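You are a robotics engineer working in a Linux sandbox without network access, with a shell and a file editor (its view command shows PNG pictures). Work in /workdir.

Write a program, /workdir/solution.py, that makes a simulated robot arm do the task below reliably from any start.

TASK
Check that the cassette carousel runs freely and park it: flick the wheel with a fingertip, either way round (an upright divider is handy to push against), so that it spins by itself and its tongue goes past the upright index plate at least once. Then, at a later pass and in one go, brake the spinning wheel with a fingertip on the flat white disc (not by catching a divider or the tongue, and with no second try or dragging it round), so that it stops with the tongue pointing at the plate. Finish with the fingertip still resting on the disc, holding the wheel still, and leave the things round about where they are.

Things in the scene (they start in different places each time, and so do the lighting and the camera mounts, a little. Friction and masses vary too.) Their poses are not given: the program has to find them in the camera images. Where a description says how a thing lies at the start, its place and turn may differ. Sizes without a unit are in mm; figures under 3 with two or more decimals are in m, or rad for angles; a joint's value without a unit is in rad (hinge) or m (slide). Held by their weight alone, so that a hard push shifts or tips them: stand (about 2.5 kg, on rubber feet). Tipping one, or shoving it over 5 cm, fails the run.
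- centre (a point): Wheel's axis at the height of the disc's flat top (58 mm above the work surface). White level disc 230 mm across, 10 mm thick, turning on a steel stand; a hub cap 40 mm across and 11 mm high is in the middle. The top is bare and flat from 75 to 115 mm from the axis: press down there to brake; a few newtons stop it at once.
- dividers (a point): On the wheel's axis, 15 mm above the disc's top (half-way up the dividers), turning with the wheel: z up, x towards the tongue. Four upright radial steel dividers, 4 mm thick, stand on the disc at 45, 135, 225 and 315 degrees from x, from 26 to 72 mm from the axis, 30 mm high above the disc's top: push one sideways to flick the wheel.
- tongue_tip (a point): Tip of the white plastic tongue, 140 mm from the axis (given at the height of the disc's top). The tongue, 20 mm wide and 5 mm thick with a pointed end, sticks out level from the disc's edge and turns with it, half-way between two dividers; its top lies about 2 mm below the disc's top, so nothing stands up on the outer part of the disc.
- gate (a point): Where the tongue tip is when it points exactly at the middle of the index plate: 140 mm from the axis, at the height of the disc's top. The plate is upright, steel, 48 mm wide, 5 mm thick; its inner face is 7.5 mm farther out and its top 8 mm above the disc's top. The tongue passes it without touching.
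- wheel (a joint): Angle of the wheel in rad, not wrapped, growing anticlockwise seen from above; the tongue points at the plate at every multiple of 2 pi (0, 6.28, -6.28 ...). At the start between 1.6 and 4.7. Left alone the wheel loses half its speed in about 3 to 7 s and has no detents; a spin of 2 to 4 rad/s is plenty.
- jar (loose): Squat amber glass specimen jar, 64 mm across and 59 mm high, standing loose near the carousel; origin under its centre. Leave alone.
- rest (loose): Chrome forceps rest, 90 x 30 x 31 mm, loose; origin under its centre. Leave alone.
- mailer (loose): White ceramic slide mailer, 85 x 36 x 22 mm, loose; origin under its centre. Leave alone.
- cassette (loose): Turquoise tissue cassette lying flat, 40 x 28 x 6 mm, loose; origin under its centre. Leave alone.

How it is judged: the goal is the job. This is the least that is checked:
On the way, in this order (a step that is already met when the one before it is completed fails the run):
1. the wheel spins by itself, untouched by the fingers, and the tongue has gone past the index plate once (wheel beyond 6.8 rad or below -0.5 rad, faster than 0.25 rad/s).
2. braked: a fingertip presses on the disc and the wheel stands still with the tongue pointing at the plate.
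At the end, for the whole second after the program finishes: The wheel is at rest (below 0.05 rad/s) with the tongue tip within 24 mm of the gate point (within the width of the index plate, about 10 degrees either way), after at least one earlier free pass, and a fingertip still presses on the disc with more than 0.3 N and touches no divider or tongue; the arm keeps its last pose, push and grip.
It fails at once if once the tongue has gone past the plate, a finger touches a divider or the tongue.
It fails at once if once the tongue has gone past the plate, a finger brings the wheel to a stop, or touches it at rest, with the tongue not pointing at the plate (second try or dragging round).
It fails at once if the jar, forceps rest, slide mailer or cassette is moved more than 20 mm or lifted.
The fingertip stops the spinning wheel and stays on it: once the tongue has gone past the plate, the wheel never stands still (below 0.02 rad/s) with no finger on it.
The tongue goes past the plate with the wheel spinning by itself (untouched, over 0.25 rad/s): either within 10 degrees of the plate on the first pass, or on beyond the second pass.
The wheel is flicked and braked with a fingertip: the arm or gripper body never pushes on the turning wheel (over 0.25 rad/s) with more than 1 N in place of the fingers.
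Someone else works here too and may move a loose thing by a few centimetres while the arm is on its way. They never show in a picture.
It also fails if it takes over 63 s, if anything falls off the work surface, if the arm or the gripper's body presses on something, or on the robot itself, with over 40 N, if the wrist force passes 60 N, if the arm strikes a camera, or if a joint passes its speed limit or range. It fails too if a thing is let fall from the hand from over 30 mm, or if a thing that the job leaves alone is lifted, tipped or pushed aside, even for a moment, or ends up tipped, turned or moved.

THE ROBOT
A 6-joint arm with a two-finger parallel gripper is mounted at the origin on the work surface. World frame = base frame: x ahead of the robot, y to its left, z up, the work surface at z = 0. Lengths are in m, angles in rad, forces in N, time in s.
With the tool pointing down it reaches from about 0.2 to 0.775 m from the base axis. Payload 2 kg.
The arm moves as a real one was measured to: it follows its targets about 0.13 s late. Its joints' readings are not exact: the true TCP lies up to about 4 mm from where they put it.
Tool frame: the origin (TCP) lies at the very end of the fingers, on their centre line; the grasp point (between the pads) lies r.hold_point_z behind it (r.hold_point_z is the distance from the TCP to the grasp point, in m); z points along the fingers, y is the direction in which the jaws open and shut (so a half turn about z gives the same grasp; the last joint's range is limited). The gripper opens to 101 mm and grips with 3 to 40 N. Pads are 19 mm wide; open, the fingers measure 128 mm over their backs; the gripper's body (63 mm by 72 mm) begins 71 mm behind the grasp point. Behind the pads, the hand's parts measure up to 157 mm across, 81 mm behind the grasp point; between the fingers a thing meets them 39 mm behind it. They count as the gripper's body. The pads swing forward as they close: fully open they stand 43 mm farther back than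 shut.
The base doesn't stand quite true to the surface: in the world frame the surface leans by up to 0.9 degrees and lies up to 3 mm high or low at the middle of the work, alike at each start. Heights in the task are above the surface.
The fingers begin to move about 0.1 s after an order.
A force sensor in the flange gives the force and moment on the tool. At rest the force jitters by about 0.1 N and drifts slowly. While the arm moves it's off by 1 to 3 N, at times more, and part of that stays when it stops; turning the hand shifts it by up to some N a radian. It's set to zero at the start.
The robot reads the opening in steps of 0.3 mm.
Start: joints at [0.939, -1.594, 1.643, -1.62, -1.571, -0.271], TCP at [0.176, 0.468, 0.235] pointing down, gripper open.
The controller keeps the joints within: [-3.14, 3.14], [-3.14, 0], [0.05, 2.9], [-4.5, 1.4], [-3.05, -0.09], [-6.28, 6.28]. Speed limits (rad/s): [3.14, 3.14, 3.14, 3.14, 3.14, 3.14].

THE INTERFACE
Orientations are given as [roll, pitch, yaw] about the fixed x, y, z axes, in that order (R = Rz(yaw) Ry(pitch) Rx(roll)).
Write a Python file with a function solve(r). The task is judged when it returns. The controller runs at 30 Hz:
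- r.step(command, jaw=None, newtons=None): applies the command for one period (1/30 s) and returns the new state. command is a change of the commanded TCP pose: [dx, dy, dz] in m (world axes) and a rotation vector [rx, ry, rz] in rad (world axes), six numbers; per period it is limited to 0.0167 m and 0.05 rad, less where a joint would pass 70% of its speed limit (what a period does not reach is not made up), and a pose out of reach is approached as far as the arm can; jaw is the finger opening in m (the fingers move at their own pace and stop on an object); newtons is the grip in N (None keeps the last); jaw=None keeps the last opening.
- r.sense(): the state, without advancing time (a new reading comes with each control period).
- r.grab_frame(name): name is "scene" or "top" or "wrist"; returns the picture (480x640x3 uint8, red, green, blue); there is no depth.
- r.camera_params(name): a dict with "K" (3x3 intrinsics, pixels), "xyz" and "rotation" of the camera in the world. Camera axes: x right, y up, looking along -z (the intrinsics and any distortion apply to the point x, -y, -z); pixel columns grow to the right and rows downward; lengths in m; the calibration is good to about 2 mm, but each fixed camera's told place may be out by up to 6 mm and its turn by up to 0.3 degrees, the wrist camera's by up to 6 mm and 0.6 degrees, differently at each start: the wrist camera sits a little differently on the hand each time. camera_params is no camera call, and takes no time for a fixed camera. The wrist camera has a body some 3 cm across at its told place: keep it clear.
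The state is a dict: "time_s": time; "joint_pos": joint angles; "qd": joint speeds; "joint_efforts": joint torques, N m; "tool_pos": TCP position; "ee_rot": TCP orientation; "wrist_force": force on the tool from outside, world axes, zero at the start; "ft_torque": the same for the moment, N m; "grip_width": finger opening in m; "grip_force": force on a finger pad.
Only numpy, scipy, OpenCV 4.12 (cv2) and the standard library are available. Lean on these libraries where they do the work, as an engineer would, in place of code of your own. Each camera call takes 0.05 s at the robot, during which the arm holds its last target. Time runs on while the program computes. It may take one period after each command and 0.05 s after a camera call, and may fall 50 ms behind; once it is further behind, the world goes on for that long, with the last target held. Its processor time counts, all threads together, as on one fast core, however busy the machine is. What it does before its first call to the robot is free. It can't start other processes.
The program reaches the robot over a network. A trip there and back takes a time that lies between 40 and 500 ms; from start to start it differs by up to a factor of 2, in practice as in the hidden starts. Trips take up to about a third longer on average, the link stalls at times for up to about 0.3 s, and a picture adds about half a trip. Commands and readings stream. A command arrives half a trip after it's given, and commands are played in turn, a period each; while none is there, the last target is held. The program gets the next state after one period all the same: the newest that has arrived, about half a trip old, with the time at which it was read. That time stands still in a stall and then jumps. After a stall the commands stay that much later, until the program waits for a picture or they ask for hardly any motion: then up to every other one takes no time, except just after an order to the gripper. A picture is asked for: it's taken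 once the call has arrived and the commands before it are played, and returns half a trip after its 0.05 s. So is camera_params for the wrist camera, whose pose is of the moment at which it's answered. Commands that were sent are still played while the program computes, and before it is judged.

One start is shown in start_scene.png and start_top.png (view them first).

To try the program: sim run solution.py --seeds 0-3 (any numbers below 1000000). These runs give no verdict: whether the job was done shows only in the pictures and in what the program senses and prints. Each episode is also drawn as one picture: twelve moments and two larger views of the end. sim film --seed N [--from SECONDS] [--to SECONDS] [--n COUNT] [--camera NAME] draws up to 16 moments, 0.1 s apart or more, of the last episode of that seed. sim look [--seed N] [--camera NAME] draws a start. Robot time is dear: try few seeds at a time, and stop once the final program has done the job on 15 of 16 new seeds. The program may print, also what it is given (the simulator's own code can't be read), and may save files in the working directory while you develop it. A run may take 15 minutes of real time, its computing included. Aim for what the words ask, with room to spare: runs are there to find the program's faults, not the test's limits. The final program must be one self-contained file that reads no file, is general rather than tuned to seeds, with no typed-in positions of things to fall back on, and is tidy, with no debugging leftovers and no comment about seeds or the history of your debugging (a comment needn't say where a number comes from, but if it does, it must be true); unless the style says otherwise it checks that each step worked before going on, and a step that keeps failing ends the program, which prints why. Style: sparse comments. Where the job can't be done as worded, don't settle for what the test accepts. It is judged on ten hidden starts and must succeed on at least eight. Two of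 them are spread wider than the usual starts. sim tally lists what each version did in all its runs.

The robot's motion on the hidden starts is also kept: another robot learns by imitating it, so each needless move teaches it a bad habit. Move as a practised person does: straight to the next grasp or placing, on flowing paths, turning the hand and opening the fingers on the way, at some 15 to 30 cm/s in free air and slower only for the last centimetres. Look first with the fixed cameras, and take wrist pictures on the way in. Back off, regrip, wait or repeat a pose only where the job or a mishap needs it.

View /workdir/start_scene.png

View /workdir/start_top.png

```bash
cd /workdir; ls -la; sim --help; nproc; python3 -V
```

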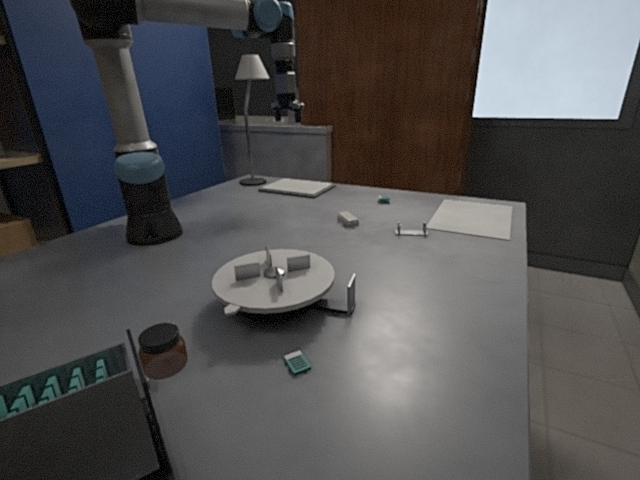

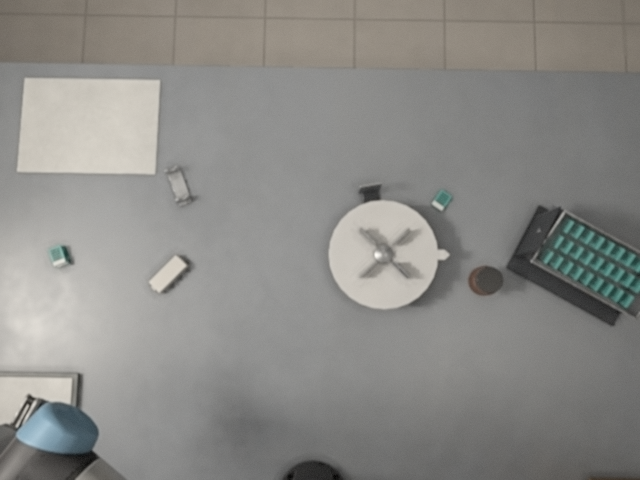

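```text
total 768
drwxr-xr-x  3 agent agent   4096 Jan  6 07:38 .
drwxr-xr-x 23 root  root    4096 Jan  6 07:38 ..
drwxr-xr-x  2 agent agent   4096 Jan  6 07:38 pics
-rw-r--r--  1 agent agent 440264 Jan  1  1970 start_scene.png
-rw-r--r--  1 agent agent 330908 Jan  1  1970 start_top.png
usage: sim [-h] {run,look,film,tally} ...

positional arguments:
  {run,look,film,tally}

options:
  -h, --help            show this help message and exit
4
Python 3.13.15
```

```bash
cd /workdir; sim run --help; sim look --help; sim film --help; ls pics
cat > probe.py <<'E'
import numpy as np, cv2, time
def solve(r):
    print([a for a in dir(r) if not a.startswith('_')], r.hold_point_z)
    s=r.sense(); print(s)
    for n in ('scene','top','wrist'):
        print(n, r.camera_params(n), r.sense()['time_s'])
        im=r.grab_frame(n); print(r.sense()['time_s'])
        cv2.imwrite(f'/workdir/p_{n}.png', im[...,::-1])
    for i in range(5):
        r.grab_frame('top'); print('g',r.sense()['time_s'], time.time(), time.process_time())
    for i in range(20):
        print(r.step([0]*6)['time_s'], end=' ')
E
sim run probe.py --seeds 0
```

```text
usage: sim run [-h] [--seeds SEEDS] [--film] program

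positional arguments:
  program

options:
  -h, --help     show this help message and exit
  --seeds SEEDS
  --film
usage: sim look [-h] [--seed SEED] [--camera CAMERA]

options:
  -h, --help       show this help message and exit
  --seed SEED
  --camera CAMERA
usage: sim film [-h] [--seed SEED] [--from START] [--to STOP] [--n N]
                [--camera CAMERA]

options:
  -h, --help       show this help message and exit
  --seed SEED
  --from START
  --to STOP
  --n N
  --camera CAMERA
seed 0: ran (3.48 s)
  peaks (forces smoothed over 0.04 s; joint_speed as a share of its limit): {'wrist_N': 0.03, 'joint_speed': 0.0}
  printed:
    ['Unreachable', 'camera_params', 'grab_frame', 'hold_point_z', 'sense', 'step'] 0.015
    {'time_s': 0.0, 'joint_pos': array([ 0.9387  , -1.5939  ,  1.6434  , -1.6203  , -1.5708  , -0.271308]), 'qd': array([ 1.94355258e-03, -1.07399172e-03, -3.96513631e-03, -1.56911465e-03,
           -3.23700210e-03,  1.73689057e-05]), 'joint_efforts': array([-1.81959199e-01, -2.18655044e+01, -2.24927707e+01, -2.39958789e+00,
           -2.13011128e-02,  4.36684328e-03]), 'tool_pos': array([0.17649909, 0.46780489, 0.23499387]), 'ee_rot': array([ 3.14158813e+00, -2.55445470e-06,  1.21000800e+00]), 'wrist_force': array([0., 0., 0.]), 'ft_torque': array([-3.38280137e-05, -4.75970960e-04,  2.87919784e-04]), 'grip_force': 0.0, 'grip_width': 0.100764}
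    scene {'K': array([[361.13546268,   0.        , 322.70306242],
           [  0.        , 361.13546268, 238.17409039],
           [  0.        ,   0.        ,   1.        ]]), 'xyz': array([ 0.87065507, -0.65101647,  0.37764026]), 'rotation': array([ 1.17618715e+00, -7.67171972e-04,  4.78248796e-01])} 0.0
    0.1333
    top {'K': array([[556.27844418,   0.        , 316.44588702],
           [  0.        , 556.27844418, 246.82041662],
           [  0.        ,   0.        ,   1.        ]]), 'xyz': array([ 0.39854991, -0.01520306,  1.20600038]), 'rotation': array([ 0.12344412,  0.01135473, -1.5781602 ])} 0.1333
    0.2667
    wrist {'K': array([[363.71186171,   0.        , 323.12829986],
           [  0.        , 363.71186171, 242.38592836],
           [  0.        ,   0.        ,   1.        ]]), 'xyz': array([0.23055939, 0.54617313, 0.40805201]), 'rotation': array([-0.41856155,  0.00047685, -0.361414  ])} 0.375
    0.5417
    g 0.7167 1799221112.9865618 0.364638828
    g 0.9 1799221113.2061067 0.368192529
    g 1.0917 1799221113.429963 0.371872551
    g 1.25 1799221113.63603 0.375218573
    g 1.4167 1799221113.8504307 0.379099144
    1.45 1.4833 1.5167 1.5417 1.5833 1.6083 1.65 1.6833 1.7167 1.75 1.775 1.8083 1.85 1.875 1.9083 1.9417 1.9667 2.0167 2.05 2.0833 
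seed 0 drawn, picture: /workdir/pics/film_1_0.png
1 run
```

View /workdir/pics/film_1_0.png

```bash
cd /workdir; ls; for s in 1 2 3 4 5 6 7 8; do sim look --seed $s --camera top; done; sim look --seed 1; ls pics
```

View /workdir/p_wrist.png

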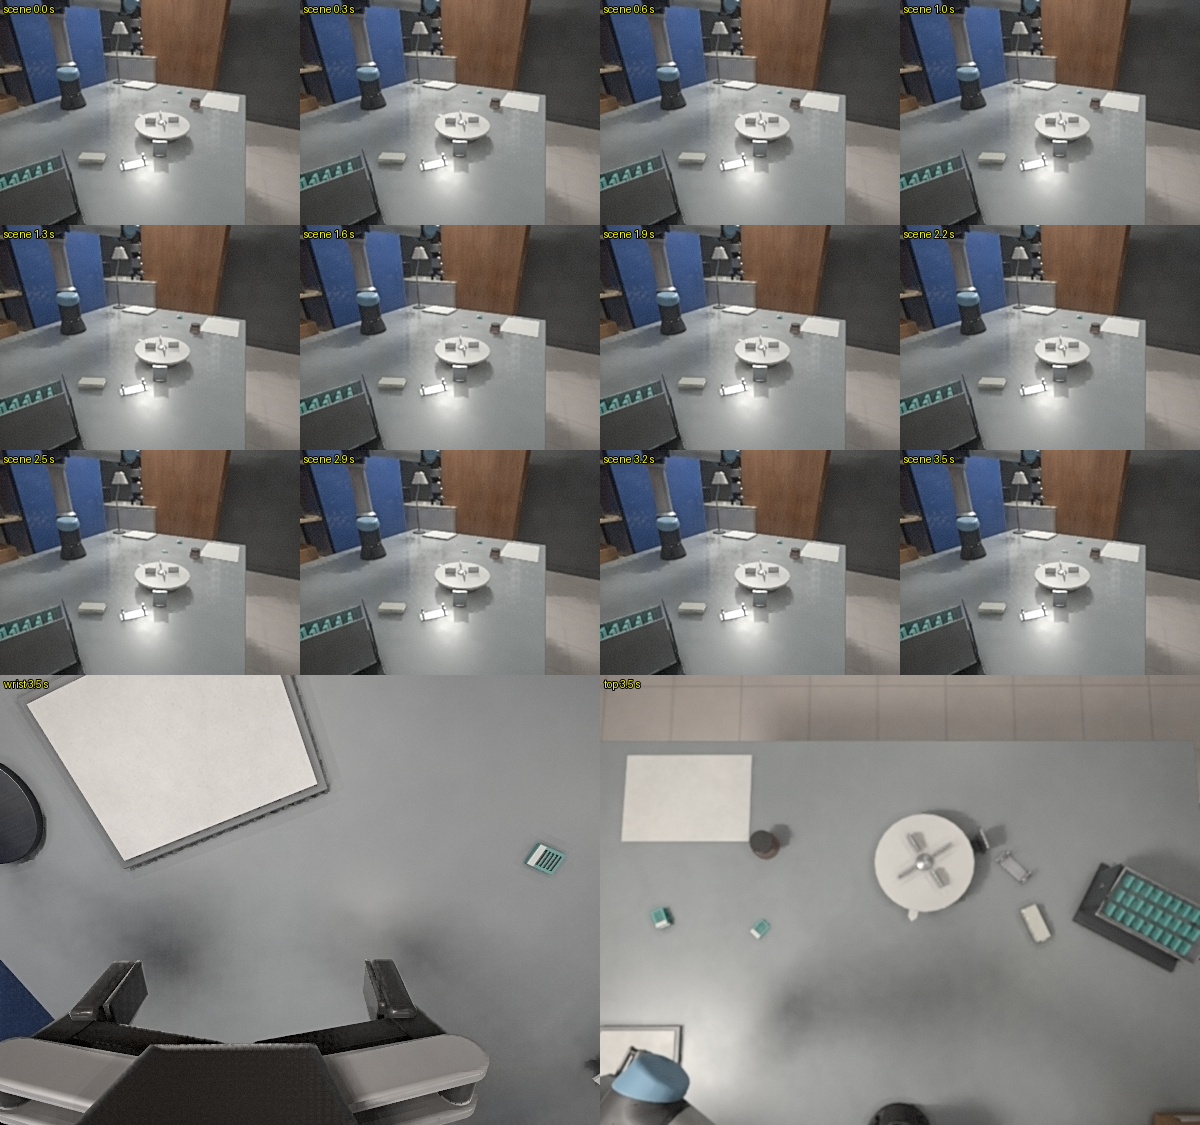

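```text
p_scene.png
p_top.png
p_wrist.png
pics
probe.py
start_scene.png
start_top.png
picture: /workdir/pics/look_1.png
picture: /workdir/pics/look_2.png
picture: /workdir/pics/look_3.png
picture: /workdir/pics/look_4.png
picture: /workdir/pics/look_5.png
picture: /workdir/pics/look_6.png
picture: /workdir/pics/look_7.png
picture: /workdir/pics/look_8.png
picture: /workdir/pics/look_9.png
film_1_0.png
look_1.png
look_2.png
look_3.png
look_4.png
look_5.png
look_6.png
look_7.png
look_8.png
look_9.png
```

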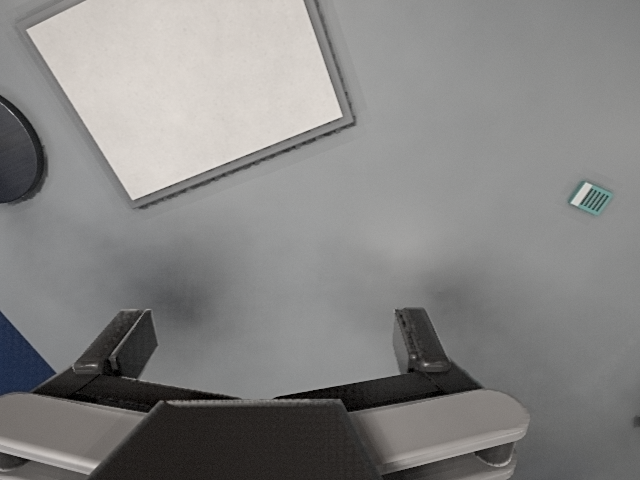

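```bash
cd /workdir; python3 -c "
import cv2,numpy as np
ims=[cv2.imread(f'pics/look_{i}.png') for i in range(1,10)]
print([i.shape for i in ims])
ims=[cv2.resize(i,(640,480)) for i in ims]
cv2.imwrite('m.png',np.vstack([np.hstack(ims[i*3:i*3+3]) for i in range(3)]))"
```

View /workdir/m.png

```text
[(480, 640, 3), (480, 640, 3), (480, 640, 3), (480, 640, 3), (480, 640, 3), (480, 640, 3), (480, 640, 3), (480, 640, 3), (480, 640, 3)]
```

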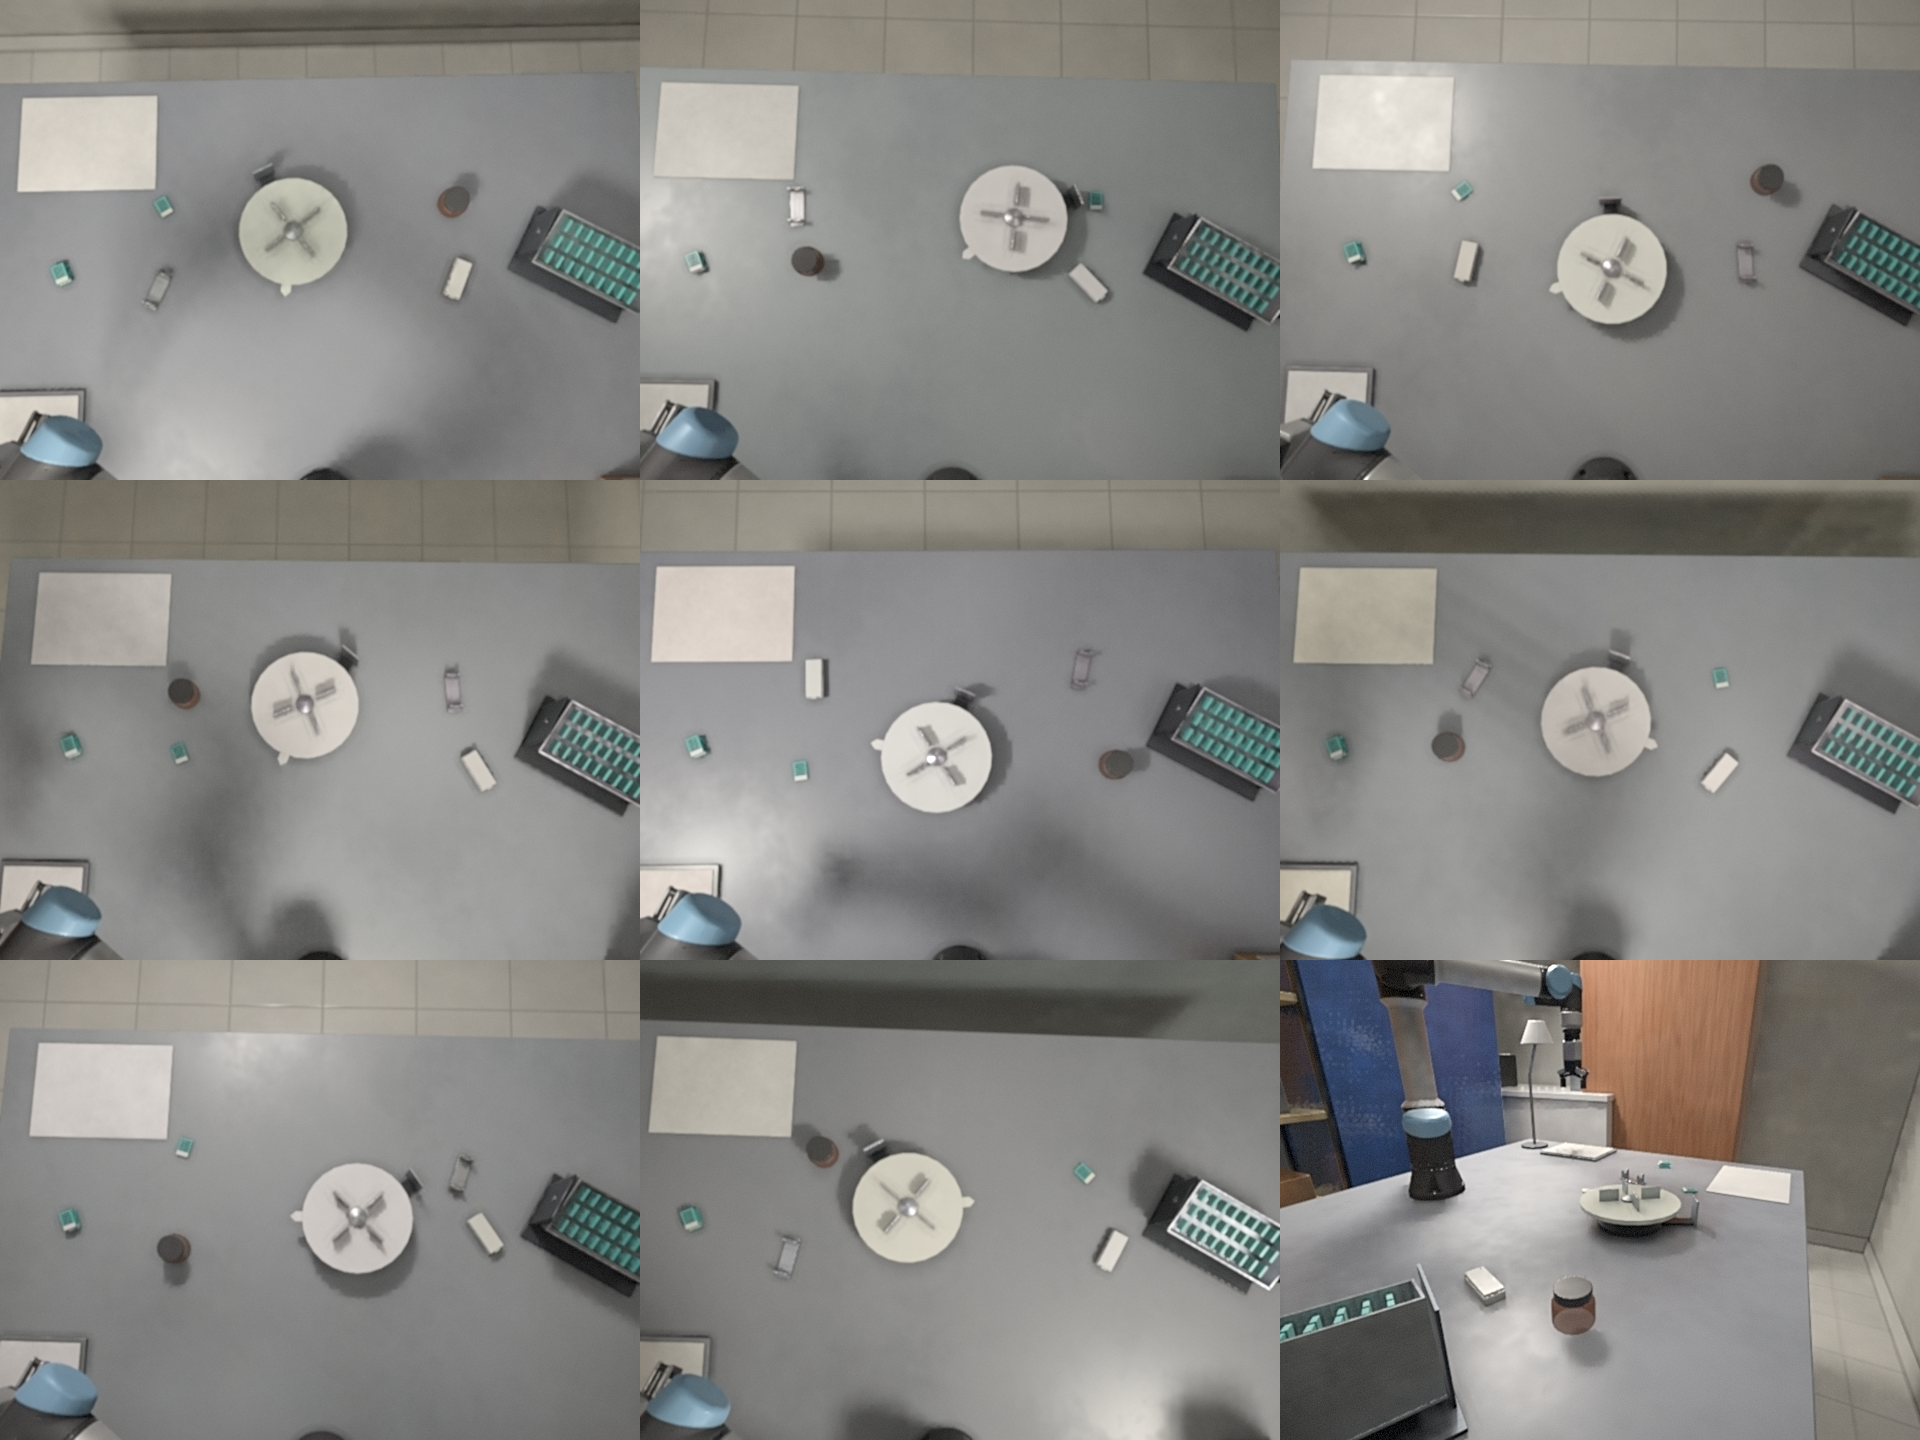

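```bash
cd /workdir; mkdir -p d; cat > probe.py <<'E'
import numpy as np, cv2, pickle, glob
def solve(r):
    out={}
    for n in ('top','scene'):
        out[n]=(r.camera_params(n), r.grab_frame(n))
    out['wp']=r.camera_params('wrist')
    ts=[]
    for i in range(8):
        r.grab_frame('top'); ts.append(r.sense()['time_s'])
    print(np.round(np.diff(ts),3))
    ts=[r.step([0]*6,jaw=0.0)['time_s'] for i in range(150)]
    d=np.diff(ts); print(np.round(d[(d>0.06)|(d<0.01)],3), np.round(ts[-1]-ts[0],3))
    out['wrist']=(r.camera_params('wrist'), r.grab_frame('wrist')); out['s']=r.sense()
    print(out['s']['tool_pos'],out['s']['grip_width'],out['wrist'][0]['xyz'],out['wrist'][0]['rotation'])
    k=int(out['top'][0]['xyz'][0]*1e6)
    pickle.dump(out,open(f'/workdir/d/s_{k}.pkl','wb')); print(k)
E
sim run probe.py --seeds 0-5
```

```text
seed 0: ran (8.35 s)
  peaks (forces smoothed over 0.04 s; joint_speed as a share of its limit): {'wrist_N': 0.13, 'joint_speed': 0.0}
  printed:
    [0.175 0.183 0.192 0.158 0.167 0.167 0.167]
    [] 4.975
    [0.17649909 0.46780489 0.23499387] -0.0 [0.23055933 0.54617314 0.40805206] [-0.41856153  0.00047656 -0.36141383]
    398549
seed 1: ran (7.86 s)
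  peaks (forces smoothed over 0.04 s; joint_speed as a share of its limit): {'wrist_N': 0.14, 'joint_speed': 0.0}
  printed:
    [0.125 0.133 0.133 0.125 0.133 0.117 0.142]
    [0.    0.067] 4.967
    [0.17649909 0.46780489 0.23499387] -0.0 [0.23055692 0.54617439 0.4080522 ] [-0.41856178  0.00047664 -0.36141383]
    381195
seed 2: ran (8.45 s)
  peaks (forces smoothed over 0.04 s; joint_speed as a share of its limit): {'wrist_N': 0.13, 'joint_speed': 0.0}
  printed:
    [0.175 0.167 0.158 0.175 0.167 0.158 0.175]
    [0.008 0.    0.    0.    0.    0.183] 4.975
    [0.17649909 0.46780489 0.23499387] -0.0 [0.2305541  0.54617377 0.40805324] [-0.41856162  0.00047652 -0.36141401]
    392663
seed 3: ran (8.43 s)
  peaks (forces smoothed over 0.04 s; joint_speed as a share of its limit): {'wrist_N': 0.14, 'joint_speed': 0.0}
  printed:
    [0.175 0.183 0.183 0.158 0.183 0.15  0.208]
    [0.008] 4.975
    [0.17649909 0.46780489 0.23499387] -0.0 [0.23055818 0.54617382 0.40805211] [-0.41856174  0.00047646 -0.361414  ]
    405699
seed 4: ran (7.91 s)
  peaks (forces smoothed over 0.04 s; joint_speed as a share of its limit): {'wrist_N': 0.13, 'joint_speed': 0.0}
  printed:
    [0.133 0.133 0.142 0.142 0.133 0.125 0.142]
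    [0.    0.    0.    0.    0.    0.217] 4.967
    [0.17649909 0.46780489 0.23499387] -0.0 [0.23055669 0.54617483 0.40805213] [-0.41856171  0.00047655 -0.36141403]
    382275
seed 5: ran (8.36 s)
  peaks (forces smoothed over 0.04 s; joint_speed as a share of its limit): {'wrist_N': 0.14, 'joint_speed': 0.0}
  printed:
    [0.15  0.15  0.175 0.15  0.158 0.158 0.15 ]
    [0.    0.075 0.    0.    0.108] 4.967
    [0.17649909 0.46780489 0.23499387] -0.0 [0.23055577 0.54617301 0.40805312] [-0.41856137  0.0004764  -0.36141404]
    391085
seed 0 drawn, picture: /workdir/pics/film_7_0.png
seed 1 drawn, picture: /workdir/pics/film_7_1.png
seed 2 drawn, picture: /workdir/pics/film_7_2.png
seed 3 drawn, picture: /workdir/pics/film_7_3.png
seed 4 drawn, picture: /workdir/pics/film_7_4.png
seed 5 drawn, picture: /workdir/pics/film_7_5.png
6 run
```

```bash
cd /workdir; cat > v.py <<'E'
import numpy as np, cv2, pickle, glob
from scipy.spatial.transform import Rotation as Ro
def proj(c,P):
    R=Ro.from_euler('xyz',c['rotation']).as_matrix(); q=(np.asarray(P)-c['xyz'])@R*[1,-1,-1]
    return (q@c['K'].T)[...,:2]/q[...,2:]
rows=[[],[],[]]
for f in sorted(glob.glob('d/s_*.pkl')):
    o=pickle.load(open(f,'rb')); c,im=o['top']
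    g=cv2.cvtColor(im,cv2.COLOR_RGB2GRAY)
    ci=cv2.HoughCircles(g,cv2.HOUGH_GRADIENT_ALT,1,50,param1=100,param2=0.7,minRadius=45,maxRadius=65); print(f,ci)
    u,v,_=ci[0,0]
    R=Ro.from_euler('xyz',c['rotation']).as_matrix(); d=R@(np.linalg.solve(c['K'],[u,v,1])*[1,-1,-1]); P=c['xyz']+d*(0.058-c['xyz'][2])/d[2]; print(P)
    for k,n in enumerate(('top','scene')):
        c,im=o[n]; p=proj(c,P)
        rows[k].append(cv2.resize(cv2.getRectSubPix(im,(200,200),tuple(p)),(600,600),interpolation=cv2.INTER_CUBIC))
cv2.imwrite('m.png',np.vstack([np.hstack(r[i:i+3]) for i in (0,3) for r in rows[:2]])[...,::-1])
cv2.imwrite('w.png',o['wrist'][1][...,::-1]); print(proj(o['wrist'][0],o['s']['tool_pos']))
E
python3 v.py
```

View /workdir/m.png

View /workdir/w.png

```text
d/s_381195.pkl [[[295.       231.        53.788113]]]
[0.57220435 0.05651701 0.058     ]
d/s_382275.pkl [[[306.      224.       56.16485]]]
[0.59068876 0.03907136 0.058     ]
d/s_391085.pkl [[[296.       278.        57.591454]]]
[0.46493278 0.04414405 0.058     ]
d/s_392663.pkl [[[372.       220.        55.248188]]]
[ 0.60389646 -0.11986863  0.058     ]
d/s_398549.pkl [[[340.       206.        55.940292]]]
[ 0.62694147 -0.05326412  0.058     ]
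d/s_405699.pkl [[[332.     271.      56.5313]]]
[ 0.47020894 -0.01129651  0.058     ]
[280.80233788 268.59114727]
```

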